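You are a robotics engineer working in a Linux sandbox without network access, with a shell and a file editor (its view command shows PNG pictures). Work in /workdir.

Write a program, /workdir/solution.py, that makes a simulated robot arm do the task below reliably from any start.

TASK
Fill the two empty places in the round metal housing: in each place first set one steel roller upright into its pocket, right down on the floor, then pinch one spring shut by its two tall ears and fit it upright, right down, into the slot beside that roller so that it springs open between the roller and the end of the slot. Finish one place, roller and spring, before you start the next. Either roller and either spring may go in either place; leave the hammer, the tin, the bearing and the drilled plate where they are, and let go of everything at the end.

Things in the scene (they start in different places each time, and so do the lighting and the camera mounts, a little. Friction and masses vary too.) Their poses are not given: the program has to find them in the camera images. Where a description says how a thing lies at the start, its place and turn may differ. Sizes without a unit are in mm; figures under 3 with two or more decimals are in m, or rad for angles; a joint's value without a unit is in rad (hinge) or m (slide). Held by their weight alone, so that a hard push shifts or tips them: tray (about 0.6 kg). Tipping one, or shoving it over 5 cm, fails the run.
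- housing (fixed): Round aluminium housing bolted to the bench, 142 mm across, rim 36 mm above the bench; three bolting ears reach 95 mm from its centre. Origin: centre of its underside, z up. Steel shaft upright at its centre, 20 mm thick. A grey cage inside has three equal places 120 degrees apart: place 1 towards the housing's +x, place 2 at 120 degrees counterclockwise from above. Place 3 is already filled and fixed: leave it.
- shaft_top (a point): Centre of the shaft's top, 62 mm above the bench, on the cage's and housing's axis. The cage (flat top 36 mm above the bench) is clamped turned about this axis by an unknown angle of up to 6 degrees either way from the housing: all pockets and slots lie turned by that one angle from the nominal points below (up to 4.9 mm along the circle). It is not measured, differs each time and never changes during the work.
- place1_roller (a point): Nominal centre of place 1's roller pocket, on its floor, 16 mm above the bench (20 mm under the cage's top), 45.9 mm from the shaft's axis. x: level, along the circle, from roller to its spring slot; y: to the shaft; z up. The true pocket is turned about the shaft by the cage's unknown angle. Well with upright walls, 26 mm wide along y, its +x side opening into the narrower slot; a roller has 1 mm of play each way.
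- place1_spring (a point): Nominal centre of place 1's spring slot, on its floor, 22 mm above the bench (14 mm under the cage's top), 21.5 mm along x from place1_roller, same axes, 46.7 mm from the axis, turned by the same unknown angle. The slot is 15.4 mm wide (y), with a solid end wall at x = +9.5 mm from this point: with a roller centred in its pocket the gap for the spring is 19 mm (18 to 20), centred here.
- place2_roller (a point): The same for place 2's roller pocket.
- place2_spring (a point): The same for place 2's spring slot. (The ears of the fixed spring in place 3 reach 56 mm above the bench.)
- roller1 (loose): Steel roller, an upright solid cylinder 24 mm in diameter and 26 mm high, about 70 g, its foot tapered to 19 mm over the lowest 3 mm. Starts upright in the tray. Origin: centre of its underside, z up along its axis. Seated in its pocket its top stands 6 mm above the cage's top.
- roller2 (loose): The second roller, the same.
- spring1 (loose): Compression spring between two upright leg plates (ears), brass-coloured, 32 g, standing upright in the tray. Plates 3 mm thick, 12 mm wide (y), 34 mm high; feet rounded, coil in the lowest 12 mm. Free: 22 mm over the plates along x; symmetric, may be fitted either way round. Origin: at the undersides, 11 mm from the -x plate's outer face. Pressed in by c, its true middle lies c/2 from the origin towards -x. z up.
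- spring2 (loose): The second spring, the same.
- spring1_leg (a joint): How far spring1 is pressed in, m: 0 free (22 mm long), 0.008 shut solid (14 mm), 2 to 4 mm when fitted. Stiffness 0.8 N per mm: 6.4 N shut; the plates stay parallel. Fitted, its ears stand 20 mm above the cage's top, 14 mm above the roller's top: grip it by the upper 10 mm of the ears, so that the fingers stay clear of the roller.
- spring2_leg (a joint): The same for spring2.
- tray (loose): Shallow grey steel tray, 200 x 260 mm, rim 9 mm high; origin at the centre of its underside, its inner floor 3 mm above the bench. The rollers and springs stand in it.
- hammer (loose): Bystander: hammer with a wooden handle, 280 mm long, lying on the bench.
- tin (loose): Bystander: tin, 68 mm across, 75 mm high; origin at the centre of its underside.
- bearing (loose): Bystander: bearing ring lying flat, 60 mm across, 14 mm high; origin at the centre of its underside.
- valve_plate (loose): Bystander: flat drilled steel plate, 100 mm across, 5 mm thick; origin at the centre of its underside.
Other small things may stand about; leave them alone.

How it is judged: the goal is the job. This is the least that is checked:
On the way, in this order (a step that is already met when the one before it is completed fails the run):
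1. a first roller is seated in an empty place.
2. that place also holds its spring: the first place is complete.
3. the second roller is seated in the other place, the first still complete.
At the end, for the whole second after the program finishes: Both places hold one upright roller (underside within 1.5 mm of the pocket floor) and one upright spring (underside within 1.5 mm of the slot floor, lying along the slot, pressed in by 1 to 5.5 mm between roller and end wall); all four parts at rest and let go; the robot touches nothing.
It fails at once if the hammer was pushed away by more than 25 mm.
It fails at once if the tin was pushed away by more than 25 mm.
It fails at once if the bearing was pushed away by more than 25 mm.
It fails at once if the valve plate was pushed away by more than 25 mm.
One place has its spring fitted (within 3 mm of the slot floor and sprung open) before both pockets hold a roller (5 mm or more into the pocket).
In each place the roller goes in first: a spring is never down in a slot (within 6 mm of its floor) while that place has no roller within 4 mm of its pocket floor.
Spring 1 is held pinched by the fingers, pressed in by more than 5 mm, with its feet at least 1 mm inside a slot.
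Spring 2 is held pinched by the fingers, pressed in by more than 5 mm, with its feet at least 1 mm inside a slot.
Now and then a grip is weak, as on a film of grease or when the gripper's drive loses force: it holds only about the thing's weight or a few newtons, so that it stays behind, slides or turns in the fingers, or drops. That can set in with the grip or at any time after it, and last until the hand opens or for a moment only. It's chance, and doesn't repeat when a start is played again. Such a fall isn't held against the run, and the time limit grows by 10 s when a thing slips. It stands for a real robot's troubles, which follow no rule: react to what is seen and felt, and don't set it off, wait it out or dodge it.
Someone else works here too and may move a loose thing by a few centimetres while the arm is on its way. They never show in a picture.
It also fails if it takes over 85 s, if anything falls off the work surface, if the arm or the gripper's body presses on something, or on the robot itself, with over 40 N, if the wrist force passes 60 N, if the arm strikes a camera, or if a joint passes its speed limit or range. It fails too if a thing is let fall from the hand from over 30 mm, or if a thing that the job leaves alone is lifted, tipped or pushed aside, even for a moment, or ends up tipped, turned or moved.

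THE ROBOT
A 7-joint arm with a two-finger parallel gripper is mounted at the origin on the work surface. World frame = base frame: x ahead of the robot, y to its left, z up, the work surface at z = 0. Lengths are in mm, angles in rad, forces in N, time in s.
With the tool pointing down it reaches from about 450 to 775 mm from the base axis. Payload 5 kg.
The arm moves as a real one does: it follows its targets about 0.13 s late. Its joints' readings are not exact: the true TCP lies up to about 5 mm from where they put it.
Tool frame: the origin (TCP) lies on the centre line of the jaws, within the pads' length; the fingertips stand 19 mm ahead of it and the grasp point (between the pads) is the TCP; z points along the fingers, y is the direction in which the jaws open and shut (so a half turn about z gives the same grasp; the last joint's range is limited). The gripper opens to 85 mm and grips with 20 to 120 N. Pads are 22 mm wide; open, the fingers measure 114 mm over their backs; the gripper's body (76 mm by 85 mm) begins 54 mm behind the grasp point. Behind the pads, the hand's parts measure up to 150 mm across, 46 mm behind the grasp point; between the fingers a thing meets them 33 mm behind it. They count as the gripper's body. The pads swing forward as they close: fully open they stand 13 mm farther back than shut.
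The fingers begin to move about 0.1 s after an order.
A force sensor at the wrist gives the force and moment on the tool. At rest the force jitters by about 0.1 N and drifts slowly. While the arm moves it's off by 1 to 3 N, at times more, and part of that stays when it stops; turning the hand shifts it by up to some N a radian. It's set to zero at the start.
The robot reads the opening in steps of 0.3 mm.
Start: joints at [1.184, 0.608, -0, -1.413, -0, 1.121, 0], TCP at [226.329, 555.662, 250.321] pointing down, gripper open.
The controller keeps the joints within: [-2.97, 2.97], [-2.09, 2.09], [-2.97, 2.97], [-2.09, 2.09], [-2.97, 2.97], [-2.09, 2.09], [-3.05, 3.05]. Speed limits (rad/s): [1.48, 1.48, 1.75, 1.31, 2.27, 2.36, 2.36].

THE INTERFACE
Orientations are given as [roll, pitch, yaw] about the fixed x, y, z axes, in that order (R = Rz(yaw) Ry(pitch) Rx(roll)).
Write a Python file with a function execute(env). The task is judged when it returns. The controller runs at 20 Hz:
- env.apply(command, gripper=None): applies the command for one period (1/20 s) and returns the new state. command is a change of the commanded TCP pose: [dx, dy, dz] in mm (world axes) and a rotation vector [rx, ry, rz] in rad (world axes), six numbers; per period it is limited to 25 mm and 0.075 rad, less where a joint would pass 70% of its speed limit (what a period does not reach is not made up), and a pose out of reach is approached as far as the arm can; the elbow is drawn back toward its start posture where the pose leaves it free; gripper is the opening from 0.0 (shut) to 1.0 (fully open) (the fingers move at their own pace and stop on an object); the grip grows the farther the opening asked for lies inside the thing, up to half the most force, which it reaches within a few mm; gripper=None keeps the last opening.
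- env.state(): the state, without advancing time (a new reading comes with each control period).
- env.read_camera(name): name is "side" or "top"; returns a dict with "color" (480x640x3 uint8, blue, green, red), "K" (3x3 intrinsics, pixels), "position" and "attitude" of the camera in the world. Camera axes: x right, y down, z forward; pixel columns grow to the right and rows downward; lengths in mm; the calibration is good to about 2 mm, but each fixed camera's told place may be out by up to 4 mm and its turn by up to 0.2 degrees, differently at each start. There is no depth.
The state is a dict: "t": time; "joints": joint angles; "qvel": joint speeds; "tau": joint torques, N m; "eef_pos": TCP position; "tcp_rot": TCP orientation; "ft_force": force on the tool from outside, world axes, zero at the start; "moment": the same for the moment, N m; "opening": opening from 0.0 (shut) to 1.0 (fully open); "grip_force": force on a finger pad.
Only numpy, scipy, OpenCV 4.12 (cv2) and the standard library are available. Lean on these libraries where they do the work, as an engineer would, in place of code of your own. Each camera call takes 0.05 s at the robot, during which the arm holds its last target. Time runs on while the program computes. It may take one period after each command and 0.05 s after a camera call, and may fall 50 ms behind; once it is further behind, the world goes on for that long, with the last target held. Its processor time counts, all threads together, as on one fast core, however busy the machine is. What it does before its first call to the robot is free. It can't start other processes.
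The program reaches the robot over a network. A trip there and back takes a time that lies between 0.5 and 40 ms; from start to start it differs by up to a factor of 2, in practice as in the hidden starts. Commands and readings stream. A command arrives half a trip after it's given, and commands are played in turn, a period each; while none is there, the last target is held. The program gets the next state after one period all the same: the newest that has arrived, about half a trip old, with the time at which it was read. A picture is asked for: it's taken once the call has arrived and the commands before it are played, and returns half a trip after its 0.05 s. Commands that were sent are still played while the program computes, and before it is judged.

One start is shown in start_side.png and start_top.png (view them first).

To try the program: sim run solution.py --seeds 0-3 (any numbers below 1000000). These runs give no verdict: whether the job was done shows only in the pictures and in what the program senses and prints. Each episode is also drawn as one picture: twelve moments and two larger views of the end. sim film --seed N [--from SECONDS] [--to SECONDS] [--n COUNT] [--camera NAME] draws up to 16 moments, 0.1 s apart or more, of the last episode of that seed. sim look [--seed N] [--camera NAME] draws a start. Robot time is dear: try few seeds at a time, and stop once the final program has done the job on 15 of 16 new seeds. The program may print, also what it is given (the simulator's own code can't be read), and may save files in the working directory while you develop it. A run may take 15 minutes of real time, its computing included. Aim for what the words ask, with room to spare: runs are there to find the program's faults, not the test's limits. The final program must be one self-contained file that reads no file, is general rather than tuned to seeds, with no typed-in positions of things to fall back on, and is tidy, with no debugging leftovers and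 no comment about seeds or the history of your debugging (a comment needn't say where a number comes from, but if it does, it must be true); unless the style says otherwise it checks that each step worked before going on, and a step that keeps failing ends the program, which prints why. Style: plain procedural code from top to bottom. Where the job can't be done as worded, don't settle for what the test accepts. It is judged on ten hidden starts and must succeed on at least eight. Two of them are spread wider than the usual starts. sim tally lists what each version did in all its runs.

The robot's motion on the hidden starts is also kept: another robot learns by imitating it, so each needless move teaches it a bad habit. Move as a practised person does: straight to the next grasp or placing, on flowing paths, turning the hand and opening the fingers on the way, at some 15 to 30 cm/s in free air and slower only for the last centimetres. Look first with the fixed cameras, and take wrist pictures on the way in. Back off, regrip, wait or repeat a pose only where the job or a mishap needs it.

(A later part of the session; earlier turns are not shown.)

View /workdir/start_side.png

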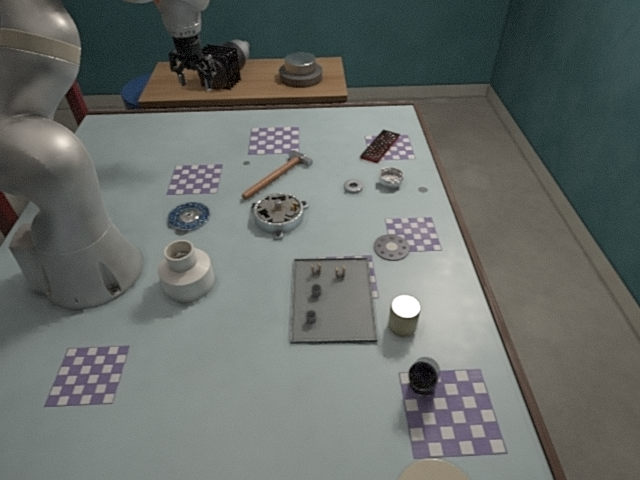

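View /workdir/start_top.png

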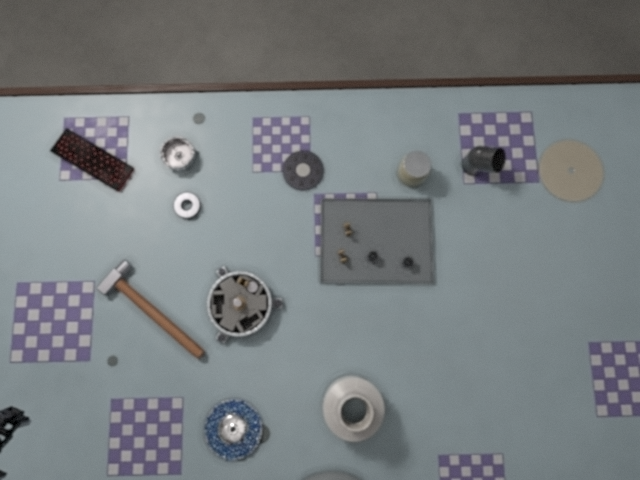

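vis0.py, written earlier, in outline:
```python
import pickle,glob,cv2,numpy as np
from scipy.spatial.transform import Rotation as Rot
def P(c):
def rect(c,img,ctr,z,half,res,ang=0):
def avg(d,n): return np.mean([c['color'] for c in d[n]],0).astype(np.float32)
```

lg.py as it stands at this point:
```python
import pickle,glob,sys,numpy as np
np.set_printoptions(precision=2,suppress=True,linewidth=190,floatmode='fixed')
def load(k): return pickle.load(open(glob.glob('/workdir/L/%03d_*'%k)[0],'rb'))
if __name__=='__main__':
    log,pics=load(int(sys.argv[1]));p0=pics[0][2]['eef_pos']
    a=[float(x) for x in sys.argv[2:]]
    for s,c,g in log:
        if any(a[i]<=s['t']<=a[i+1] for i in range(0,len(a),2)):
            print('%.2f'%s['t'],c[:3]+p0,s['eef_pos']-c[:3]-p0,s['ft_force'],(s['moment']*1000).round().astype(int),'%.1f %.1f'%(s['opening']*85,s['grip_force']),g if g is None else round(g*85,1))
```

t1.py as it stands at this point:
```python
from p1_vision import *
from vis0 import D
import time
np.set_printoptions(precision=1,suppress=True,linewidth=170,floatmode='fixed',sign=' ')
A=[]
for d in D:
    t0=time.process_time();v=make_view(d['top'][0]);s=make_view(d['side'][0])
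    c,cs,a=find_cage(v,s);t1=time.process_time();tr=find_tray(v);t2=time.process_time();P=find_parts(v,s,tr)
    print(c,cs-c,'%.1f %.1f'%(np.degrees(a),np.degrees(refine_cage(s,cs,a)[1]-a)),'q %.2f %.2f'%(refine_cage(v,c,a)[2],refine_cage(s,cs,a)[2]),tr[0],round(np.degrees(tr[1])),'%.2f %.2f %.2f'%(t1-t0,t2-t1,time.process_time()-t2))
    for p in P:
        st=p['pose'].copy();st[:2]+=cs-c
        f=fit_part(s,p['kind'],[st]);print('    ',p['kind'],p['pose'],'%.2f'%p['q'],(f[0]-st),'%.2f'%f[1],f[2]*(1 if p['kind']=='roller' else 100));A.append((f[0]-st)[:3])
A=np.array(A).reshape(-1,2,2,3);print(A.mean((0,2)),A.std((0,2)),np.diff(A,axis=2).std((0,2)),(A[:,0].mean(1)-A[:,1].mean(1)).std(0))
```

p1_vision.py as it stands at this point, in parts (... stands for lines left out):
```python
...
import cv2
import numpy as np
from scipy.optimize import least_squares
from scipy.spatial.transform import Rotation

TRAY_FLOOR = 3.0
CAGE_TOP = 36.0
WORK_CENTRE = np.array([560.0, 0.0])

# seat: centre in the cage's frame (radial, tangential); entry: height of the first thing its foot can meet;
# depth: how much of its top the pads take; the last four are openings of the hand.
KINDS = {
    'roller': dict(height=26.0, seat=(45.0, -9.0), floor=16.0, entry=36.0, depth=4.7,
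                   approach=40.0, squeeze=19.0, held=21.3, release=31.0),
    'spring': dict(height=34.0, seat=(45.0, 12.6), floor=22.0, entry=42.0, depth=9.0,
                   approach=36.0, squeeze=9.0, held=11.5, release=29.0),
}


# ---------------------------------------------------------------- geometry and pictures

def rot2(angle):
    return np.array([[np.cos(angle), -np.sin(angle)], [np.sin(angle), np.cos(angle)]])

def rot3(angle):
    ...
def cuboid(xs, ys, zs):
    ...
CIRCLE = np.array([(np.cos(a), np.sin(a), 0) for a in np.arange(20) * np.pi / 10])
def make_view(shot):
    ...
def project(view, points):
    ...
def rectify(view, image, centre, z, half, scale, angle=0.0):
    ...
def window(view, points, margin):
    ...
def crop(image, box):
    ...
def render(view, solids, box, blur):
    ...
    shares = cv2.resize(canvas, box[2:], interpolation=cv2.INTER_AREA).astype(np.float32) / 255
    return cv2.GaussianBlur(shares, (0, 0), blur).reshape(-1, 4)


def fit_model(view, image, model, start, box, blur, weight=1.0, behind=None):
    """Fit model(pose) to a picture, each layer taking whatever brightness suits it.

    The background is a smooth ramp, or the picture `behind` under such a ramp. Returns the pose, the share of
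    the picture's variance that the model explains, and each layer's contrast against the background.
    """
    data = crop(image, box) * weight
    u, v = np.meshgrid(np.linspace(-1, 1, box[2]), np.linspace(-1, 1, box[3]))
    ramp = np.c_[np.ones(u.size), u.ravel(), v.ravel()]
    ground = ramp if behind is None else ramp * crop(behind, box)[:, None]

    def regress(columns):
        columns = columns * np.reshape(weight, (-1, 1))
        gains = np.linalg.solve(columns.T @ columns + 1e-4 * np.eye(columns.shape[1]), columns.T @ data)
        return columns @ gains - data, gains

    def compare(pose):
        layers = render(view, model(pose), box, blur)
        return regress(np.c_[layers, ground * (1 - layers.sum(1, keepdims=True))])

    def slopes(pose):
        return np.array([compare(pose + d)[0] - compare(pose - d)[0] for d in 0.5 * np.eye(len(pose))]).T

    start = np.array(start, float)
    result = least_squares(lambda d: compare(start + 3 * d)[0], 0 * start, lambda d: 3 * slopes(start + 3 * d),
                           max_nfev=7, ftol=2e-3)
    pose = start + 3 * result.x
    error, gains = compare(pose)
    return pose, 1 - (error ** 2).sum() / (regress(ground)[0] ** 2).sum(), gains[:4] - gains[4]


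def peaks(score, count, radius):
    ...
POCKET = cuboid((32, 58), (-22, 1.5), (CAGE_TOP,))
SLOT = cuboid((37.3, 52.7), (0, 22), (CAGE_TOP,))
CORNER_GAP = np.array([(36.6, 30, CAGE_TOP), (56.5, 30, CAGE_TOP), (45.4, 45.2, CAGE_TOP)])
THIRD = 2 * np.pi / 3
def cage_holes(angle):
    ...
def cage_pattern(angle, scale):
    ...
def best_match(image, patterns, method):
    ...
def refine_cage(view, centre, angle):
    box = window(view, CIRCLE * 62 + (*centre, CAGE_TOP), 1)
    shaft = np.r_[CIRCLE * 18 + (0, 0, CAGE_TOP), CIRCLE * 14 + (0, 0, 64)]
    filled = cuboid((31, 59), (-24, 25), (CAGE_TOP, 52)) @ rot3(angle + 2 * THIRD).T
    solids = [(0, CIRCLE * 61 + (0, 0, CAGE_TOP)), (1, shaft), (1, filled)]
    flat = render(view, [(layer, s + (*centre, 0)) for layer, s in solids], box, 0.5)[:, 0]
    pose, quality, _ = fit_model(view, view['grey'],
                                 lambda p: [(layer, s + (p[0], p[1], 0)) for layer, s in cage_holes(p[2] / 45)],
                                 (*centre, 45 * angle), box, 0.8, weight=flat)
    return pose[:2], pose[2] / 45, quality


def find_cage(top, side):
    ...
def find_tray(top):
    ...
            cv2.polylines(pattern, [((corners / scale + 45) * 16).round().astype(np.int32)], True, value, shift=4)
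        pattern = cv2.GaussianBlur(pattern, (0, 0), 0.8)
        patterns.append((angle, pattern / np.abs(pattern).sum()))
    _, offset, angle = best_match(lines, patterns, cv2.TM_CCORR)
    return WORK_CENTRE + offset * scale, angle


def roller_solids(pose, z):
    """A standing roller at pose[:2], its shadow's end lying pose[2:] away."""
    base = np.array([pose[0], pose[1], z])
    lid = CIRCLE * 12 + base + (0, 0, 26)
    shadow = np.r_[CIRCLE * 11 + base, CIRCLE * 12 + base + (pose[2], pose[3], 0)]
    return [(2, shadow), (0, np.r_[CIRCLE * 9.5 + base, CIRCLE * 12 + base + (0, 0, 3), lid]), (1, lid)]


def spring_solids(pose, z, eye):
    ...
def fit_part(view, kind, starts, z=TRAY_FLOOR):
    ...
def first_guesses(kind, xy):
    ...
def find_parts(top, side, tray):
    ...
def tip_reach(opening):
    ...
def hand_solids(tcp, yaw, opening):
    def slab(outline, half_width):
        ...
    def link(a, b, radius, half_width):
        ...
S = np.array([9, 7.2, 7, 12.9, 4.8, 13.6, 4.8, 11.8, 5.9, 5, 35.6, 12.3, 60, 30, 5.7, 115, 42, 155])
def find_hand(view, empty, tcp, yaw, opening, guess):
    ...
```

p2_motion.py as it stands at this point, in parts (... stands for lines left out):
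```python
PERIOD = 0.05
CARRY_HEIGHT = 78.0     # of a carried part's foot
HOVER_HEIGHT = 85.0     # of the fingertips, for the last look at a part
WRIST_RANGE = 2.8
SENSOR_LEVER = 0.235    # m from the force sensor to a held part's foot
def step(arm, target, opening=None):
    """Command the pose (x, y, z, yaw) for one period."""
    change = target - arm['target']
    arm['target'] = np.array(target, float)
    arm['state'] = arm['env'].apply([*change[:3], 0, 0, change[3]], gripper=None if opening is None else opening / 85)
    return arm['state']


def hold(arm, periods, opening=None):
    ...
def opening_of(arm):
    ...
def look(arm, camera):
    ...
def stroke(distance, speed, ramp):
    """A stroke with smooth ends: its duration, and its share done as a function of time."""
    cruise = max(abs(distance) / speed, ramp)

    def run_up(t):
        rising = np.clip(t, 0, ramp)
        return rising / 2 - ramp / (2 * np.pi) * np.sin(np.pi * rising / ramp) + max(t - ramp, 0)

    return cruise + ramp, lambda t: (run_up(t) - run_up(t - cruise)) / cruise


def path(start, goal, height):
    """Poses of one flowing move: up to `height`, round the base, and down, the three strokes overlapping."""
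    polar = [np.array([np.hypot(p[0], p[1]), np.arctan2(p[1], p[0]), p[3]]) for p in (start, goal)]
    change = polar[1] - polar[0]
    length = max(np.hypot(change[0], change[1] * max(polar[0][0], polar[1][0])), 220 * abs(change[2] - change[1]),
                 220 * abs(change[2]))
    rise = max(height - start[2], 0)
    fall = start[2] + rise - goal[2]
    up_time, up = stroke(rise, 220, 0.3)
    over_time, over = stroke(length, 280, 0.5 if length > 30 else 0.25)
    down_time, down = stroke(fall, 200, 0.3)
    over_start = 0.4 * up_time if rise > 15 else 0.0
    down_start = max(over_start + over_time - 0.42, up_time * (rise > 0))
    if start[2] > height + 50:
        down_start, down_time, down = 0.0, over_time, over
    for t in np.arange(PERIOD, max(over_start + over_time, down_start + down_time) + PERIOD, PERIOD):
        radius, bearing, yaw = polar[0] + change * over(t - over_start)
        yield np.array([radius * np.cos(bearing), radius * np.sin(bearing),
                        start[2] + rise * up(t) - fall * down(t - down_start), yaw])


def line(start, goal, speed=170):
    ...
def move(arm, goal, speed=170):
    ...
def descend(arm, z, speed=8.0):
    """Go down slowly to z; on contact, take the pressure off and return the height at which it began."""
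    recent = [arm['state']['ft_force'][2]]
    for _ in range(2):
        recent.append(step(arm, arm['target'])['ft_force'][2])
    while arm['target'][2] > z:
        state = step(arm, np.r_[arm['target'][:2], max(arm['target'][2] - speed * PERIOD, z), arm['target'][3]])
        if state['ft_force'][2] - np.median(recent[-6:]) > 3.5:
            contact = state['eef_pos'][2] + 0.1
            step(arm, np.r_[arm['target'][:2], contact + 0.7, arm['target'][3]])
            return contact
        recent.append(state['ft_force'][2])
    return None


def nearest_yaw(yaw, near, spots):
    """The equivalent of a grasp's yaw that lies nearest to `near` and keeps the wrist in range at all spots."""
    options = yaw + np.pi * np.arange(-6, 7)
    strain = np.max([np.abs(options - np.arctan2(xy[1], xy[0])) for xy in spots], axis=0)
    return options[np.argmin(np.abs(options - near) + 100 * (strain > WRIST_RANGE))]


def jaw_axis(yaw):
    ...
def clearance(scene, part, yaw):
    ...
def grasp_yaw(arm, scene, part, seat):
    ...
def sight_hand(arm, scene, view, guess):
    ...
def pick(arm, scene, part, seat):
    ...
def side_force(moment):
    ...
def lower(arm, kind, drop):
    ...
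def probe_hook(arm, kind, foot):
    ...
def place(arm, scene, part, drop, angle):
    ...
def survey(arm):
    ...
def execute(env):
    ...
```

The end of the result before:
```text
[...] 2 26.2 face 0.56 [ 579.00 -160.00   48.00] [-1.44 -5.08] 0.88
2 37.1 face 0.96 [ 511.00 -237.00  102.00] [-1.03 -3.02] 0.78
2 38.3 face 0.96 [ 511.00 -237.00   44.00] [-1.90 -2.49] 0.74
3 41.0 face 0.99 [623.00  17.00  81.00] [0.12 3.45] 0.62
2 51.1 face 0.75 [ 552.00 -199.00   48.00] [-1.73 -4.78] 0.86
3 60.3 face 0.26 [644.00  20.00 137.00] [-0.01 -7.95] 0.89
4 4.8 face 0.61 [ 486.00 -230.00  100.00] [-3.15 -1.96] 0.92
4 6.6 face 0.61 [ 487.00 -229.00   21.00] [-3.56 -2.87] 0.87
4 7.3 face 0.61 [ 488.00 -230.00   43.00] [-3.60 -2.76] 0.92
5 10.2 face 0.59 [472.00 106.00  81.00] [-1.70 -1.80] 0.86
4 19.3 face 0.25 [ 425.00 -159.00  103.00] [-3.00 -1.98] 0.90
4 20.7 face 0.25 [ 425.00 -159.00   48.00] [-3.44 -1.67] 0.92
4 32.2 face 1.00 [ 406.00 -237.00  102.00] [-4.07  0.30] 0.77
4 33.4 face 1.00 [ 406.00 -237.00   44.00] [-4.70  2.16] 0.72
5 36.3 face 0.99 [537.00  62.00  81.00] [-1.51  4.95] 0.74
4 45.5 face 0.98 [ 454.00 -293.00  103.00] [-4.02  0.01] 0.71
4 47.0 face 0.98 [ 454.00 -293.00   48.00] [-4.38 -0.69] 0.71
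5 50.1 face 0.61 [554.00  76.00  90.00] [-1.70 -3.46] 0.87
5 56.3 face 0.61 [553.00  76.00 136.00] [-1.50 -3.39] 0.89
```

```bash
cd /workdir; python3 - <<'E'
s=open('p1_vision.py').read()
head=s[:s.index("def roller_solids")]
head=head.replace('''KINDS = {
    'roller': dict(height=26.0, seat=(45.0, -9.0), floor=16.0, entry=36.0, depth=4.7,
                   approach=40.0, squeeze=19.0, held=21.3, release=31.0),
    'spring': dict(height=34.0, seat=(45.0, 12.6), floor=22.0, entry=42.0, depth=9.0,
                   approach=36.0, squeeze=9.0, held=11.5, release=29.0),
}''','''KINDS = {
    'roller': dict(channel='grey', height=26.0, seat=(45.0, -9.0), floor=16.0, entry=36.0, depth=5.2,
                   approach=40.0, squeeze=19.0, release=31.0),
    'spring': dict(channel='brass', height=34.0, seat=(45.0, 12.6), floor=22.0, entry=42.0, depth=9.0,
                   approach=36.0, squeeze=9.5, release=28.0),
}''').replace("the last four are openings","the last three are openings")
head=head.replace('''Returns the pose, the share of
    the picture's variance that the model explains, and each layer's contrast against the background.''','''Returns the pose, and the
    share of what the background leaves unexplained that the model explains.''')
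head=head.replace("        return columns @ gains - data, gains\n","        return columns @ gains - data\n")
head=head.replace("compare(pose + d)[0] - compare(pose - d)[0]","compare(pose + d) - compare(pose - d)").replace("compare(start + 3 * d)[0]","compare(start + 3 * d)")
head=head.replace('''    pose = start + 3 * result.x
    error, gains = compare(pose)
    return pose, 1 - (error ** 2).sum() / (regress(ground)[0] ** 2).sum(), gains[:4] - gains[4]
''','''    return start + 3 * result.x, 1 - (result.fun ** 2).sum() / (regress(ground) ** 2).sum()
''').replace("pose, quality, _ = fit_model(view, view['grey'],\n                                 lambda","pose, quality = fit_model(view, view['grey'],\n                              lambda").replace("                                 (*centre, 45 * angle)","                              (*centre, 45 * angle)")
open('p1_vision.py','w').write(head+r'''def tray_overhang(tray, xy):
    """How far a point lies outside the tray (negative inside)."""
    return np.max(np.abs(rot2(-tray[1]) @ (xy - tray[0])) - (100, 130))


# The parts as convex solids about their middles, each with its layer.
SHAPES = {
    'roller': [(0, np.r_[CIRCLE * 9.5 - (0, 0, 13), CIRCLE * 12 - (0, 0, 10), CIRCLE * 12 + (0, 0, 13)]),
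               (1, CIRCLE * 12 + (0, 0, 13))],
    'spring': [(layer, cuboid((8 * side, 11 * side), (-6, 6), span)) for side in (-1, 1)
               for layer, span in ((2, (-17, -5)), (0, (-5, 17)), (3, (16, 17)))]
              + [(1, cuboid((-8, 8), (-4, 4), (-15, -6)))],
}
# A lying part has its top towards its own +y before it is turned by its yaw.
POSTURES = {'standing': np.eye(3), 'seated': np.eye(3), 'lying': Rotation.from_euler('x', -np.pi / 2).as_matrix()}


def part_solids(view, name, posture, z, pose):
    """A part resting at height z. pose: x, y, ten times its yaw and, for a roller, where its shadow ends."""
    turn = rot3(pose[2] / 10) @ POSTURES[posture]
    solids = [(layer, solid @ turn.T) for layer, solid in SHAPES[name]]
    middle = np.array([pose[0], pose[1], z - min(solid[:, 2].min() for _, solid in solids)])
    ground = CAGE_TOP if posture == 'seated' else z
    solids = [(layer, np.maximum(solid + middle, (-np.inf, -np.inf, ground))) for layer, solid in solids]
    solids.sort(key=lambda item: -np.linalg.norm(item[1].mean(0) - view['position']))
    if name == 'roller':
        body = max((solid for _, solid in solids), key=len)
        solids.insert(0, (2, body + np.outer(body[:, 2] - ground, (pose[3] / 26, pose[4] / 26, -1))))
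    return solids


def fit_part(view, name, posture, z, starts, empty=None):
    """Fit a part from each starting pose and return the best (pose, quality); `empty` is the view without it."""
    x, y = np.mean(starts, axis=0)[:2]
    half, tall, blur = (25, 17, 0.9) if name == 'roller' else (18, 34, 1.2)
    ground = CAGE_TOP if posture == 'seated' else z
    box = window(view, cuboid((x - half, x + half), (y - half, y + half), (ground, ground + tall)), 1)
    channel = KINDS[name]['channel']
    free = [0, 1, 3, 4] if name == 'roller' and posture != 'lying' else [0, 1, 2]

    def fit_from(start):
        pose = np.array(start, float)

        def model(values):
            pose[free] = values
            return part_solids(view, name, posture, z, pose)

        pose[free], quality = fit_model(view, view[channel], model, pose[free], box, blur,
                                        behind=empty and empty[channel])
        return pose, quality

    return max(map(fit_from, starts), key=lambda fit: fit[1])


def first_guesses(name, posture, xy, shadow=None):
    if name == 'roller' and posture != 'lying':
        if shadow is not None:
            return [(*xy, 0, *shadow)]
        return [(*(xy - 2 * way), 0, *(20 * way)) for way in CIRCLE[::4, :2]]
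    turns = range(0, 360 if posture == 'lying' else 180, 60)
    return [(*xy, 10 * np.radians(turn), *(shadow if shadow is not None else (0, 0))) for turn in turns]


def measure_part(top, side, name, posture, z, starts, stereo, empty=(None, None)):
    """Fit a part in the top picture, then in the side picture, whose places lie about `stereo` further on."""
    pose, quality = fit_part(top, name, posture, z, starts, empty[0])
    side_pose, side_quality = fit_part(side, name, posture, z, [pose + (*stereo, 0, 0, 0)], empty[1])
    return dict(name=name, posture=posture, z=z, pose=pose, side_pose=side_pose, view=side,
                quality=quality, side_quality=side_quality)


def find_parts(top, side, tray, stereo):
    """The two rollers and the two springs that stand in the tray."""
    centre, angle = tray
    scale, half = 2.0, 130
    inside = np.zeros((131, 131), np.float32)
    inside[8:-8, 23:-23] = 1
    brass = cv2.GaussianBlur(rectify(top, top['brass'], centre, 22, half, scale, angle), (0, 0), 3.5)
    springs = peaks(np.where(inside, brass, -9), 2, 14)
    for spot in springs:
        cv2.circle(inside, spot.astype(int), 13, 0, -1)
    grey = np.log(rectify(top, top['grey'], centre, 22, half, scale, angle) + 10)
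    rollers = peaks(np.where(inside, -cv2.GaussianBlur(grey, (0, 0), 3), -9), 2, 17)
    parts = []
    for name, spots in (('roller', rollers), ('spring', springs)):
        for spot in spots:
            starts = first_guesses(name, 'standing', centre + rot2(angle) @ (spot * scale - half))
            parts.append(measure_part(top, side, name, 'standing', TRAY_FLOOR, starts, stereo))
            if parts[-1]['quality'] < 0.45:
                raise RuntimeError(f'a {name} was not found in the tray')
    return parts


def without_parts(view, parts, key):
    """A view with the parts painted out; `key` names their poses as this camera has them."""
    mask = np.zeros((480, 640), np.uint8)
    for part in parts:
        for _, solid in part_solids(view, part['name'], part['posture'], part['z'], part[key]):
            cv2.fillConvexPoly(mask, cv2.convexHull(project(view, solid).round().astype(np.int32)), 1)
    keep = 1 - cv2.dilate(mask, np.ones((7, 7))).astype(np.float32)
    painted = dict(view)
    for channel in ('grey', 'brass'):
        fill = cv2.GaussianBlur(view[channel] * keep, (0, 0), 5) / (cv2.GaussianBlur(keep, (0, 0), 5) + 1e-9)
        painted[channel] = np.where(keep, view[channel], fill)
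    return painted


def track_part(view, part, parts):
    """Look for a part near where the side camera last saw it and note any move. Returns how far it moved,
    or None if it is not to be seen."""
    channel, z, scale = KINDS[part['name']]['channel'], part['z'] + 15, 1.5
    last = part['side_pose'][:2]
    heading = np.arctan2(*(last - view['position'][:2])[::-1])
    before, now = (rectify(v, np.log(v[channel] + 10), last, z, half, scale, heading)
                   for v, half in ((part['view'], 27), (view, 102)))
    score = cv2.matchTemplate(now, before[:, :][6:-6], cv2.TM_CCOEFF_NORMED)[6:-6]
    shifts = (np.dstack(np.meshgrid(np.arange(101), np.arange(101))) - 50) * scale @ rot2(heading).T
    for other in parts:
        if other is not part:
            score[np.linalg.norm(last + shifts - other['side_pose'][:2], axis=2) < 15] = -1
    distance = np.linalg.norm(shifts, axis=2)
    best = np.unravel_index(np.argmax(score + 0.15 * (distance < 3) - 0.001 * distance), score.shape)
    print('  track %s %.2f at %.1f (max %.2f)' % (part['name'], score[best], distance[best], score.max()))
    if score[best] < 0.6:
        return None
    if distance[best] < 2.5 and (part['name'] == 'roller' or score[best] > 0.85):
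        return 0.0
    change = np.r_[shifts[best], 0, 0, 0]
    if part['name'] == 'spring':
        starts = [part['side_pose'] + change + (0, 0, turn, 0, 0) for turn in (0, -7, 7)]
        pose, quality = fit_part(view, 'spring', 'standing', part['z'], starts)
        if quality < 0.65:
            return None
        change = pose - part['side_pose']
    part.update(pose=part['pose'] + change, side_pose=part['side_pose'] + change, view=view)
    return np.linalg.norm(change[:3])


def support_height(scene, xy):
    if np.linalg.norm(xy - scene['top_cage']) < 71:
        return CAGE_TOP
    return TRAY_FLOOR if tray_overhang(scene['tray'], xy) < 0 else 0.0


def find_again(scene, top, side, name, angle, around):
    """The parts of one kind that are not fitted yet, wherever they are by now; the place at `angle` included."""
    empty = [without_parts(view, scene['first_parts'], key)
             for view, key in ((scene['top'], 'pose'), (scene['side'], 'side_pose'))]
    scene['tray'] = find_tray(top)
    scale, half = 2.0, 400
    if name == 'spring':
        change = top['brass'] - empty[0]['brass']
    else:
        change = np.log(empty[0]['grey'] + 10) - np.log(top['grey'] + 10)
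    change = rectify(top, change, around, 20, half, scale)
    blobs = cv2.GaussianBlur(change, (0, 0), 3.5) - cv2.GaussianBlur(change, (0, 0), 10)
    taken = scene['fitted'] + [part['pose'][:2] for part in scene['parts'] if part['name'] != name]
    for xy in taken:
        cv2.circle(blobs, ((xy - around + half) / scale).round().astype(int), 6, -9, -1)
    shadow = scene['first_parts'][0]['pose'][3:]

    def judge(posture, z, starts):
        stereo = local(scene, 'stereo', np.array(starts[0][:2]))
        part = measure_part(top, side, name, posture, z, starts, stereo, empty)
        apart = np.linalg.norm(part['side_pose'][:2] - part['pose'][:2] - stereo)
        part['quality'] = (part['quality'] + part['side_quality']) / 2 - 0.03 * max(apart - 5, 0)
        print('   cand', posture, z, part['pose'], '%.2f %.2f apart %.1f' % (part['quality'], part['side_quality'], apart))
        return part

    seat = seat_of(scene['top_cage'], name, angle)
    found = [judge('seated', KINDS[name]['floor'], [(*seat, 10 * angle + 5 * np.pi, *shadow)])]
    if np.linalg.norm(found[0]['pose'][:2] - seat) > 3:
        found = []
    for spot in peaks(blobs, 5, 14):
        xy = around + spot * scale - half
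        z = support_height(scene, xy)
        xy += (top['position'][:2] - xy) * (z - 3) / top['position'][2]
        standing = judge('standing', z, first_guesses(name, 'standing', xy, shadow))
        if standing['quality'] > 0.15:
            found += [standing, judge('lying', z, first_guesses(name, 'lying', xy, shadow))]
    parts = []
    for part in sorted(found, key=lambda p: -p['quality']):
        if part['quality'] > 0.3 and all(np.linalg.norm(part['pose'][:2] - p['pose'][:2]) > 20 for p in parts):
            parts.append(part)
    return parts


def seat_of(centre, name, angle):
    return centre + rot2(angle) @ KINDS[name]['seat']


def local(scene, key, xy):
    """An offset that was measured at the tray and at the cage, blended for a point between them."""
    at_tray, at_cage = scene[key]
    way = scene['top_cage'] - scene['tray'][0]
    return at_tray + (at_cage - at_tray) * np.clip((xy - scene['tray'][0]) @ way / (way @ way) * 1.4 - 0.2, 0, 1)


# ---------------------------------------------------------------- the hand in the side picture

def tip_reach(opening):
    """How far the fingertips stand ahead of the TCP: they swing on 57.5 mm links."""
    return np.sqrt(57.5 ** 2 - (opening / 2 - 5.7) ** 2) - 38.2


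def hand_solids(tcp, yaw, opening):
    """The outline of the hand, pointing down: two finger linkages, the body and the wrist."""
    def link(a, b, radius, half_width):
        ring = CIRCLE[::2, :2] * radius
        return np.array([(x, y, z) for y, z in np.r_[ring + a, ring + b] for x in (-half_width, half_width)])

    pad, tip = opening / 2, tip_reach(opening)
    pivot, drive = np.array([13.2, -83]), np.array([30.6, -89])
    knuckle = np.array([pad + 7.5, tip - 44.5])
    heel = knuckle + (18, -6.5)
    knee = drive + rot2(0.7 - np.arcsin((pad - 5.7) / 57.5)) @ (31.5, -3.8)
    finger = [(2, link(drive, knee, 5, 6)),
              (1, cuboid((-7.8, 7.8), (pad, pad + 6.4), (tip - 37.5, tip))),
              (0, cuboid((-6.1, 6.1), (pad + 6.4, pad + 11.5), (knuckle[1], tip - 9.5))),
              (0, link(pivot, knuckle, 4.9, 11.8)), (0, link(knuckle, heel, 4.4, 6.2)), (0, link(heel, knee, 4.4, 11.1))]
    solids = [(layer, solid * (1, side, 1)) for layer, solid in finger for side in (-1, 1)]
    solids.append((0, np.r_[CIRCLE * 35.2 - (0, 0, 155), CIRCLE * 35.2 - (0, 0, 91.6),
                            cuboid((-3.1, 3.1), (-23, 23), (-49.5,))]))
    solids.append((3, np.r_[CIRCLE * 45.3 - (0, 0, 167), CIRCLE * 45.3 - (0, 0, 240)]))
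    turn = rot3(yaw) @ np.diag([1, -1, -1])
    return [(layer, solid @ turn.T + tcp) for layer, solid in solids]


def find_hand(view, empty, tcp, yaw, opening, guess):
    """How far from `tcp` the side camera sees the hand, on the level; `empty` is its picture without the arm."""
    corners = np.vstack([solid for _, solid in hand_solids(tcp + (*guess, 0), yaw, opening)])
    box = window(view, corners[corners[:, 2] < tcp[2] + 95], 4)
    return fit_model(view, view['grey'], lambda p: hand_solids(tcp + (*p, 0), yaw, opening), guess, box, 0.6,
                     behind=empty['grey'])
''')
E
cat > p2_motion.py <<'E'


# ---------------------------------------------------------------- moving the arm

PERIOD = 0.05
CLEAR_HEIGHT = 80.0     # the fingertips, or a carried part's foot, travel above everything on the bench
WRIST_RANGE = 2.8
SENSOR_LEVER = 0.235    # m from the force sensor to a held part's foot
FIRM_GRIP = 25.0        # N


def step(arm, target, opening=None):
    """Command the pose (x, y, z, yaw) for one period."""
    change = target - arm['target']
    arm['target'] = np.array(target, float)
    arm['state'] = arm['env'].apply([*change[:3], 0, 0, change[3]], gripper=None if opening is None else opening / 85)
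    return arm['state']


def hold(arm, periods):
    for _ in range(periods):
        step(arm, arm['target'])


def opening_of(arm):
    return 85 * arm['state']['opening']


def look(arm, camera):
    return make_view(arm['env'].read_camera(camera))


def stroke(distance, speed, ramp):
    """A stroke with smooth ends: its duration, and its share done as a function of time."""
    cruise = max(abs(distance) / speed, ramp)

    def run_up(t):
        rising = np.clip(t, 0, ramp)
        return rising / 2 - ramp / (2 * np.pi) * np.sin(np.pi * rising / ramp) + max(t - ramp, 0)

    return cruise + ramp, lambda t: (run_up(t) - run_up(t - cruise)) / cruise


def path(start, goal, height):
    """Poses of one flowing move: up to `height`, round the base, and down, the three strokes overlapping."""
    polar = [np.array([np.hypot(p[0], p[1]), np.arctan2(p[1], p[0]), p[3]]) for p in (start, goal)]
    change = polar[1] - polar[0]
    length = max(np.hypot(change[0], change[1] * max(polar[0][0], polar[1][0])),
                 220 * abs(change[2]), 220 * abs(change[2] - change[1]))
    up_time, up = stroke(height - start[2], 220, 0.3)
    over_time, over = stroke(length, 280, 0.5 if length > 40 else 0.25)
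    down_time, down = stroke(height - goal[2], 200, 0.3)
    over_start = 0.4 * up_time if height - start[2] > 15 else 0.0
    if start[2] > height + 50:
        up_time, up = over_time, over
    down_start = max(over_start + over_time - (0.42 if length > 40 else 0.25), 0.5 * up_time)
    for t in np.arange(PERIOD, max(over_start + over_time, down_start + down_time) + PERIOD, PERIOD):
        radius, bearing, yaw = polar[0] + change * over(t - over_start)
        z = start[2] + (height - start[2]) * up(t) - (height - goal[2]) * down(t - down_start)
        yield np.array([radius * np.cos(bearing), radius * np.sin(bearing), z, yaw])


def travel(arm, goal, height, opening=None):
    for pose in path(arm['target'], np.array(goal, float), height):
        step(arm, pose, opening)


def move(arm, goal, speed=170):
    """A short straight move."""
    start = arm['target']
    change = np.array(goal, float) - start
    length = max(np.linalg.norm(change[:3]), 170 * abs(change[3]))
    duration, share = stroke(length, speed, 0.25 if length > 12 else 0.12)
    for t in np.arange(PERIOD, duration + PERIOD, PERIOD):
        step(arm, start + change * share(t))


def descend(arm, z, speed):
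    """Go down slowly to z; on contact, take the pressure off and return the height at which it began."""
    recent = [arm['state']['ft_force'][2]]
    while arm['target'][2] > z:
        state = step(arm, np.r_[arm['target'][:2], max(arm['target'][2] - speed * PERIOD, z), arm['target'][3]])
        if state['ft_force'][2] - np.median(recent[-6:]) > 5:
            contact = state['eef_pos'][2] + 0.1
            step(arm, np.r_[arm['target'][:2], contact + 0.7, arm['target'][3]])
            return contact
        recent.append(state['ft_force'][2])
    return None


def nearest_yaw(yaw, near, spots):
    """The equivalent of a grasp's yaw that lies nearest to `near` and keeps the wrist in range at all spots."""
    options = yaw + np.pi * np.arange(-6, 7)
    strain = np.max([np.abs(options - np.arctan2(xy[1], xy[0])) for xy in spots], axis=0)
    return options[np.argmin(np.abs(options - near) + 100 * (strain > WRIST_RANGE))]


def jaw_axis(yaw):
    return np.array([np.sin(yaw), -np.cos(yaw)])


def close_on(arm, kind):
    """Close the fingers; True if they then hold something firmly."""
    for opening in np.linspace(opening_of(arm), kind['squeeze'], 6)[1:]:
        step(arm, arm['target'], opening)
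    hold(arm, 4)
    return arm['state']['grip_force'] > FIRM_GRIP and opening_of(arm) < kind['squeeze'] + 3.5


def let_go(arm, opening):
    for value in np.linspace(opening_of(arm), opening, 5)[1:]:
        step(arm, arm['target'], value)
    for _ in range(20):
        if opening_of(arm) > opening - 3:
            return
        hold(arm, 1)
    raise RuntimeError('the fingers did not open')


def hand_empty(arm, kind):
    return arm['state']['grip_force'] < 1 and opening_of(arm) < kind['squeeze'] + 1.5


# ---------------------------------------------------------------- tying the pictures to the arm

def to_arm(scene, xy):
    """Where the arm must go for a point in the top camera's coordinates."""
    return xy + local(scene, 'stereo', xy) - local(scene, 'hand', xy)


def tcp_height(scene, tips, opening):
    """The TCP height, as the arm reads it, that puts the fingertips at a true height."""
    return tips + tip_reach(opening) + scene['lift']


def sight_hand(arm, scene, guess):
    """The side camera's offset from the arm's coordinates, from a picture of the hand at rest."""
    view = look(arm, 'side')
    tcp = arm['env'].state()['eef_pos'] - (0, 0, scene['lift'])
    opening = opening_of(arm) + arm['state']['grip_force'] / 18     # the linkage gives under load
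    offset, quality = find_hand(view, scene['side'], tcp, arm['target'][3], opening, guess)
    print('  hand', offset, quality)
    return offset if quality > 0.55 and np.linalg.norm(offset - guess) < 14 else guess


def calibrate_at_tray(arm, scene, part):
    """With the open fingers above the first roller: centre on it, and touch the tray floor beside it."""
    hold(arm, 2)
    scene['hand'] = [sight_hand(arm, scene, scene['hand'][0])] * 2
    floor = tcp_height(scene, TRAY_FLOOR, opening_of(arm))
    move(arm, (*to_arm(scene, part['pose'][:2]), floor + 7, arm['target'][3]), 80)
    contact = descend(arm, floor - 7, 8)
    if contact is None:
        raise RuntimeError('the tray floor was not felt')
    scene['lift'] = contact - floor
    scene['hand'] = [sight_hand(arm, scene, scene['hand'][0])] * 2
    scene['calibrated'].add('tray')
    print('  lift', scene['lift'])


# ---------------------------------------------------------------- picking

def clearance(scene, part, yaw):
    """Room between the open fingers and whatever stands near the part."""
    obstacles = [(other['pose'][:2], 12.5) for other in scene['parts'] if other is not part]
    obstacles.append((scene['top_cage'], 72 if part['z'] <= TRAY_FLOOR else 10))
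    reach = KINDS[part['name']]['approach'] / 2 + 14
    return min(np.linalg.norm(np.maximum(np.abs(rot2(-yaw) @ (xy - part['pose'][:2])) - (11, reach), 0)) - radius
               for xy, radius in obstacles)


def plan_grasp(arm, scene, part, seat):
    """The best yaw for taking a part, with its cost."""
    xy, now = part['pose'][:2], arm['target'][3]
    if part['name'] == 'spring':
        yaws = [nearest_yaw(part['pose'][2] / 10 + np.pi / 2, now, [xy])]
    else:
        yaws = [nearest_yaw(yaw, now, [xy, seat]) for yaw in np.radians(np.arange(0, 180, 6))]
    sight = xy - scene['side']['position'][:2]

    def cost(yaw):
        value = max(10 - clearance(scene, part, yaw), 0) + abs(yaw - now) + np.linalg.norm(xy - seat) / 100
        if 'tray' not in scene['calibrated']:
            # The hand shows best broadside, and its knuckles come low when the tips touch the floor.
            value += 8 * (jaw_axis(yaw) @ sight / np.linalg.norm(sight)) ** 2
            value += 0.1 * max(0, *(tray_overhang(scene['tray'], xy + s * jaw_axis(yaw)) for s in (-58, 58)))
        return value

    return min((cost(yaw), yaw) for yaw in yaws)


def pick(arm, scene, part, seat):
    """Take a standing part by its top; False if it was not there to be taken."""
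    kind = KINDS[part['name']]
    top = part['z'] + kind['height']
    cruise = tcp_height(scene, max(CLEAR_HEIGHT, top + 30), kind['approach'])

    def above():
        margin = 1 if 'tray' in scene['calibrated'] else 18
        return np.r_[to_arm(scene, part['pose'][:2]), tcp_height(scene, top + margin, kind['approach']),
                     plan_grasp(arm, scene, part, seat)[1]]

    # One last look on the way in shows whether someone has moved the part.
    goal, moved = above(), None
    for pose in path(arm['target'], goal, cruise):
        state = step(arm, pose, kind['approach'] if pose[2] > cruise - 25 else None)
        if moved is None and pose[2] > cruise - 45 and np.linalg.norm(state['eef_pos'][:2] - goal[:2]) < 35:
            view = look(arm, 'side')
            moved = track_part(view, part, scene['parts'])
            if moved is None:
                return False
            if moved > 0:
                for other in scene['parts']:
                    if other is not part and other['posture'] == 'standing':
                        track_part(view, other, scene['parts'])
                travel(arm, above(), max(arm['target'][2], goal[2] + 20), kind['approach'])
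                break
    grip = tcp_height(scene, top - kind['depth'], kind['squeeze'])
    if 'tray' not in scene['calibrated']:
        calibrate_at_tray(arm, scene, part)
        move(arm, (*to_arm(scene, part['pose'][:2]), grip + scene['lift'], arm['target'][3]))
    elif descend(arm, grip, 14) is not None:
        print(f"a finger came down on something at the {part['name']}")
        return False
    if close_on(arm, kind):
        print('  %.1f grip' % arm['state']['t'], part['name'], arm['target'], opening_of(arm), arm['state']['grip_force'])
        return True
    print(f"no firm grip on the {part['name']}", opening_of(arm), arm['state']['grip_force'])
    if hand_empty(arm, kind):
        return False
    let_go(arm, kind['release'])
    return close_on(arm, kind)


# ---------------------------------------------------------------- placing

def foot_offset(scene, kind):
    """The TCP's height, as the arm reads it, above the foot of a part in the hand."""
    return tcp_height(scene, kind['height'] - kind['depth'], kind['squeeze'])


def carry(arm, kind, goal, height, firm):
    """Travel with a part; stops and returns False if it is lost or, with `firm`, if the grip weakens."""
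    for pose in path(arm['target'], np.array(goal, float), height):
        state = step(arm, pose)
        if hand_empty(arm, kind) or firm and state['grip_force'] < FIRM_GRIP:
            return False
    return True


def regrip(arm, scene, part, angle):
    """Set a loosely held part down on the nearest safe spot and grip it afresh; False if it is lost."""
    kind = KINDS[part['name']]
    offset = foot_offset(scene, kind)
    spoke = scene['top_cage'] + rot2(angle + THIRD / 2) @ (44, 0)
    xy, z = min((part['pose'][:2], part['z']), (spoke, CAGE_TOP),
                key=lambda spot: np.linalg.norm(to_arm(scene, spot[0]) - arm['target'][:2]))
    goal = np.r_[to_arm(scene, xy), offset + z + kind['depth'], arm['target'][3]]
    far = np.linalg.norm(goal[:2] - arm['target'][:2]) > 8
    if not carry(arm, kind, goal, offset + CLEAR_HEIGHT if far else max(arm['target'][2], goal[2]), firm=False):
        return False
    descend(arm, offset + z, 10)
    let_go(arm, kind['release'])
    descend(arm, offset + z, 14)
    return close_on(arm, kind)


def lower(arm, kind, offset):
    """Lower the held part, giving way sideways to whatever guides it.

    Returns how it ended ('floor', 'stuck', 'loose' or 'lost'), the foot's height, and which way from the
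    hand's axis the foot is propped up.
    """
    forces, moments, feet = [], [], []
    while True:
        state, target = arm['state'], arm['target'].copy()
        foot = state['eef_pos'][2] - offset
        if len(forces) < 3 or state['eef_pos'][2] - target[2] > 3:
            forces, moments = forces[-2:] + [state['ft_force']], moments[-2:] + [state['moment']]
        force = state['ft_force'] - np.median(forces[-8:], axis=0)
        moment = state['moment'] - np.median(moments[-8:], axis=0)
        side = np.array([-moment[1], moment[0]]) / SENSOR_LEVER     # far less noisy than the force reading
        touching, guided = force[2] > 2.5, np.linalg.norm(side) > 0.4
        if force[2] < 1.2 and np.linalg.norm(side) < 0.25:
            forces.append(state['ft_force'])
            moments.append(state['moment'])
        feet.append(foot)
        if hand_empty(arm, kind):
            return 'lost', foot, None
        if opening_of(arm) > kind['squeeze'] + 6 or foot < kind['floor'] - 1.0:
            return 'loose', foot, None
        if touching and foot < kind['floor'] + 1.3:
            step(arm, np.r_[target[:2], state['eef_pos'][2] + 0.3, target[3]])
            step(arm, np.r_[target[:2], state['eef_pos'][2] - 0.05, target[3]])
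            return 'floor', foot, None
        if len(feet) > 10 and feet[-10] - foot < 0.2:
            prop = side - force[:2]
            return 'stuck', foot, prop / (np.linalg.norm(prop) + 1e-9)
        if guided:
            target[:2] += side * min(0.12, 0.3 / np.linalg.norm(side))
        height = target[2] - offset
        if touching:
            target[2] = state['eef_pos'][2] - 0.18
        elif height > kind['entry'] + 1.5 or kind['floor'] + 2.2 < height < CAGE_TOP - 3.5:
            target[2] -= 16 * PERIOD
        else:
            target[2] -= (6 if height < CAGE_TOP - 3.5 else 10) * PERIOD
        step(arm, target)


def insert(arm, scene, name, angle):
    """Bring the held part down on its floor, feeling about for the opening if it lands beside it."""
    kind = KINDS[name]
    offset = foot_offset(scene, kind)
    aim = arm['target'][:2].copy()
    untried = [radius * way for radius, ways in ((3.5, CIRCLE[::5]), (5, CIRCLE[2::5]), (7, CIRCLE[::2]))
               for way in ways[:, :2] @ rot2(angle).T]
    for _ in range(12):
        result, foot, prop = lower(arm, kind, offset)
        print('  %.1f lower' % arm['state']['t'], result, '%.2f' % (foot - kind['floor']), rot2(-angle) @ (arm['target'][:2] - aim), prop)
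        if result == 'lost':
            return False
        if result == 'floor':
            if name == 'roller':
                scene['hand'][1] = scene['hand'][1] - (arm['target'][:2] - aim)
            return True
        if result == 'loose' or foot < kind['floor'] + kind['depth'] + 0.5:
            print(f'the {name} has slipped in the fingers; gripping it again')
            if foot > CAGE_TOP - 2:
                return False
            if opening_of(arm) > kind['squeeze'] + 6:
                descend(arm, offset + kind['floor'], 10)
            let_go(arm, kind['release'])
            move(arm, (*arm['target'][:2], offset + kind['floor'] + 0.4, arm['target'][3]), 30)
            if not close_on(arm, kind):
                return False
            continue
        if name == 'spring' and foot > kind['entry'] - 2:
            prop = rot2(angle) @ (0, -1)    # it stands on the roller
        wanted = arm['target'][:2] - aim - 3.5 * prop
        shift = untried.pop(int(np.argmin([np.linalg.norm(u - wanted) + 0.4 * np.linalg.norm(u) for u in untried])))
        clear = offset + max(foot, kind['entry']) + 1.5
        travel(arm, (*(aim + shift), clear, arm['target'][3]), clear)
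    raise RuntimeError(f'the {name} does not go into its place')


def place(arm, scene, part, angle):
    """Carry the held part to its place, seat it and let go; False if it was lost."""
    name, kind = part['name'], KINDS[part['name']]
    offset = foot_offset(scene, kind)
    seat = seat_of(scene['top_cage'], name, angle)
    for _ in range(3):
        yaw = arm['target'][3]
        if name == 'spring':
            yaw = nearest_yaw(angle, yaw, [seat])
        elif 'cage' not in scene['calibrated']:
            broadside = nearest_yaw(np.arctan2(*(seat - scene['side']['position'][:2])[::-1]), yaw, [seat])
            yaw = np.clip(yaw, broadside - 0.4, broadside + 0.4)
        if carry(arm, kind, (*to_arm(scene, seat), offset + kind['entry'] + 4, yaw), offset + CLEAR_HEIGHT, firm=True):
            if 'cage' not in scene['calibrated']:
                hold(arm, 2)
                scene['hand'][1] = sight_hand(arm, scene, scene['hand'][0])
                scene['calibrated'].add('cage')
                move(arm, (*to_arm(scene, seat), arm['target'][2] - 2, yaw))
            if insert(arm, scene, name, angle):
                let_go(arm, kind['release'])
                return True
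        print(f'the grip on the {name} gave way', arm['state']['t'], arm['state']['eef_pos'])
        hold(arm, 4)
        if hand_empty(arm, kind) or not regrip(arm, scene, part, angle):
            return False
    raise RuntimeError(f'the {name} keeps slipping in the fingers')


# ---------------------------------------------------------------- the job

def survey(arm):
    """Everything the two cameras show while the arm is out of the way."""
    top, side = look(arm, 'top'), look(arm, 'side')
    top_cage, side_cage, angle = find_cage(top, side)
    tray = find_tray(top)
    parts = find_parts(top, side, tray, side_cage - top_cage)
    at_tray = np.mean([part['side_pose'][:2] - part['pose'][:2] for part in parts], axis=0)
    # stereo: side camera minus top camera; hand: side camera minus arm; both at the tray and at the cage.
    # lift: the arm's height reading minus the true height.
    return dict(top=top, side=side, top_cage=top_cage, angle=angle, tray=tray, parts=parts, fitted=[],
                first_parts=[dict(part) for part in parts], stereo=[at_tray, side_cage - top_cage],
                hand=[at_tray / 2] * 2, lift=0.0, calibrated=set())


def search(arm, scene, name, angle):
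    """Swing the arm out of both cameras' way and find the loose parts of one kind again."""
    around = arm['target'][:2].copy()
    bearing = max(np.arctan2(xy[1], xy[0]) for xy in (around, scene['top_cage'])) + 0.55
    height = tcp_height(scene, CLEAR_HEIGHT + 50, 0)
    travel(arm, (560 * np.cos(bearing), 560 * np.sin(bearing), height, np.clip(arm['target'][3], bearing - 2.5, bearing + 2.5)), height)
    hold(arm, 2)
    count = sum(part['name'] == name for part in scene['parts'])
    found = find_again(scene, look(arm, 'top'), look(arm, 'side'), name, angle, (around + WORK_CENTRE) / 2)[:count]
    if len(found) < count:
        raise RuntimeError(f'a {name} is lost and cannot be found')
    scene['parts'] = [part for part in scene['parts'] if part['name'] != name] + found


def press_home(arm, scene, name, angle):
    """Take hold of a part that has dropped into its place, and make sure that it is right down."""
    kind = KINDS[name]
    seat = seat_of(scene['top_cage'], name, angle)
    grip = foot_offset(scene, kind) + kind['floor'] + 0.4
    travel(arm, (*to_arm(scene, seat), grip + kind['depth'] + 3, nearest_yaw(angle, arm['target'][3], [seat])),
           tcp_height(scene, CLEAR_HEIGHT, 0), kind['approach'])
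    done = descend(arm, grip, 10) is None and close_on(arm, kind) and insert(arm, scene, name, angle)
    let_go(arm, kind['release'])
    return done


def fit_one(arm, scene, name, angle):
    """Fit one roller or spring into the place at `angle`, starting again after a mishap."""
    seat = seat_of(scene['top_cage'], name, angle)
    for attempt in range(5):
        part = min((p for p in scene['parts'] if p['name'] == name),
                   key=lambda p: (list(POSTURES).index(p['posture']), plan_grasp(arm, scene, p, seat)))
        if part['posture'] == 'lying':
            raise RuntimeError(f'the {name} has fallen over')
        if part['posture'] == 'seated':
            held, done = False, press_home(arm, scene, name, angle)
        else:
            held = pick(arm, scene, part, seat)
            done = held and place(arm, scene, part, angle)
        if done:
            scene['parts'] = [p for p in scene['parts'] if p is not part]
            scene['fitted'].append(seat)
            return
        let_go(arm, KINDS[name]['approach'])
        xy = to_arm(scene, part['pose'][:2])
        if held and np.linalg.norm(arm['state']['eef_pos'][:2] - xy) < 15:
            # It stayed behind: draw back just far enough for the side camera to see it.
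            away = xy - scene['side']['position'][:2]
            height = tcp_height(scene, part['z'] + CLEAR_HEIGHT, 0)
            travel(arm, (*(xy + 25 * away / np.linalg.norm(away)), height, arm['target'][3]), height)
        else:
            search(arm, scene, name, angle)
    raise RuntimeError(f'no {name} could be fitted in five tries')


def execute(env):
    np.set_printoptions(precision=2, suppress=True)
    state = env.state()
    arm = dict(env=env, state=state, target=np.r_[state['eef_pos'], state['tcp_rot'][2]])
    try:
        scene = survey(arm)
        for angle in (scene['angle'], scene['angle'] + THIRD):
            for name in ('roller', 'spring'):
                fit_one(arm, scene, name, angle)
        print('both places are filled')
    except RuntimeError as problem:
        print('stopped:', problem)
        if arm['state']['grip_force'] > 1:
            return
    move(arm, arm['target'] + (0, 0, 60, 0))
    hold(arm, 2)
E
sed -i "s/^POSTURES = .*/POSTURES = {'seated': np.eye(3), 'standing': np.eye(3), 'lying': Rotation.from_euler('x', -np.pi \/ 2).as_matrix()}/; s/before\[:, :\]\[6:-6\]/before[6:-6]/" p1_vision.py
cat > t1.py <<'E'
exec(open('p1_vision.py').read())
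from vis0 import D
import time
from lg import load
np.set_printoptions(precision=1,suppress=True,linewidth=170,floatmode='fixed',sign=' ')
A=[]
for d in D:
    v=make_view(d['top'][0]);s=make_view(d['side'][0])
    c,cs,a=find_cage(v,s);tr=find_tray(v);t2=time.process_time();P=find_parts(v,s,tr,cs-c)
    print('%.2f'%(time.process_time()-t2),[('%.2f %.2f'%(p['quality'],p['side_quality']),(p['side_pose']-p['pose'])[:2]-cs+c) for p in P])
for k in (1,2):
    log,pics=load(k);v=make_view(pics[0][1]);s=make_view(pics[1][1])
    c,cs,a=find_cage(v,s);P=find_parts(v,s,find_tray(v),cs-c)
    for n,im,st,i in pics[2:]:
        if n=='side' and st['eef_pos'][1]<-50 and st['eef_pos'][2]>90:
            p=min(P,key=lambda p:np.linalg.norm(p['pose'][:2]-st['eef_pos'][:2]));t=time.process_time()
            print(track_part(make_view(im),dict(p),[q for q in P if q is not p]),round(time.process_time()-t,3))
E
OMP_NUM_THREADS=1 python3 t1.py
```

```text
0.39 [('0.95 0.96', array([ 1.3, -2.4])), ('0.96 0.96', array([ 1.2, -2.7])), ('0.96 0.96', array([ 0.2,  1.3])), ('0.92 0.88', array([-0.5,  4.6]))]
0.39 [('0.92 0.85', array([ 1.5, -3.7])), ('0.92 0.84', array([-0.4, -1.5])), ('0.95 0.92', array([-1.0,  0.8])), ('0.93 0.90', array([ 1.1,  2.4]))]
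0.33 [('0.98 0.87', array([ 2.5, -2.7])), ('0.98 0.89', array([ 2.2, -3.1])), ('0.94 0.93', array([ 0.5,  2.0])), ('0.92 0.97', array([-0.2,  1.6]))]
0.36 [('0.96 0.96', array([ 1.7, -4.5])), ('0.96 0.96', array([ 2.2, -5.0])), ('0.92 0.97', array([-0.4,  0.4])), ('0.93 0.96', array([ 0.2,  0.6]))]
0.40 [('0.97 0.94', array([ 0.5, -0.4])), ('0.96 0.94', array([ 0.5,  0.2])), ('0.95 0.94', array([-0.7,  8.0])), ('0.85 0.92', array([ 0.5,  5.9]))]
0.35 [('0.97 0.97', array([ 1.3, -1.9])), ('0.96 0.92', array([ 1.1, -1.2])), ('0.95 0.94', array([-0.1,  4.4])), ('0.93 0.88', array([ 0.3,  4.0]))]
0.37 [('0.97 0.87', array([ 0.7, -2.6])), ('0.96 0.95', array([ 0.9, -2.7])), ('0.95 0.91', array([-0.9,  2.8])), ('0.91 0.91', array([-0.1,  2.4]))]
0.36 [('0.91 0.90', array([-0.5, -0.8])), ('0.83 0.70', array([-1.9, -0.5])), ('0.92 0.89', array([-2.5,  4.5])), ('0.94 0.93', array([-2.2,  1.1]))]
0.37 [('0.97 0.91', array([ 1.4,  0.1])), ('0.96 0.85', array([ 1.1, -0.6])), ('0.93 0.94', array([ 1.0,  5.5])), ('0.87 0.81', array([ 0.2,  4.1]))]
0.37 [('0.97 0.95', array([ 2.4, -2.6])), ('0.96 0.92', array([ 3.0, -3.6])), ('0.96 0.97', array([ 2.7,  2.0])), ('0.93 0.95', array([ 1.5,  3.2]))]
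  track roller 0.71 at 1.5 (max 0.71)
0.0 0.004
  track spring 1.00 at 1.5 (max 1.00)
0.0 0.004
  track roller 0.80 at 1.5 (max 0.81)
0.0 0.004
  track spring 0.97 at 0.0 (max 0.97)
0.0 0.003
  track roller 0.98 at 0.0 (max 0.98)
0.0 0.004
  track spring 0.00 at 0.0 (max 0.00)
None 0.004
  track roller 0.96 at 1.5 (max 0.96)
0.0 0.003
  track spring 0.95 at 1.5 (max 0.95)
0.0 0.003
```

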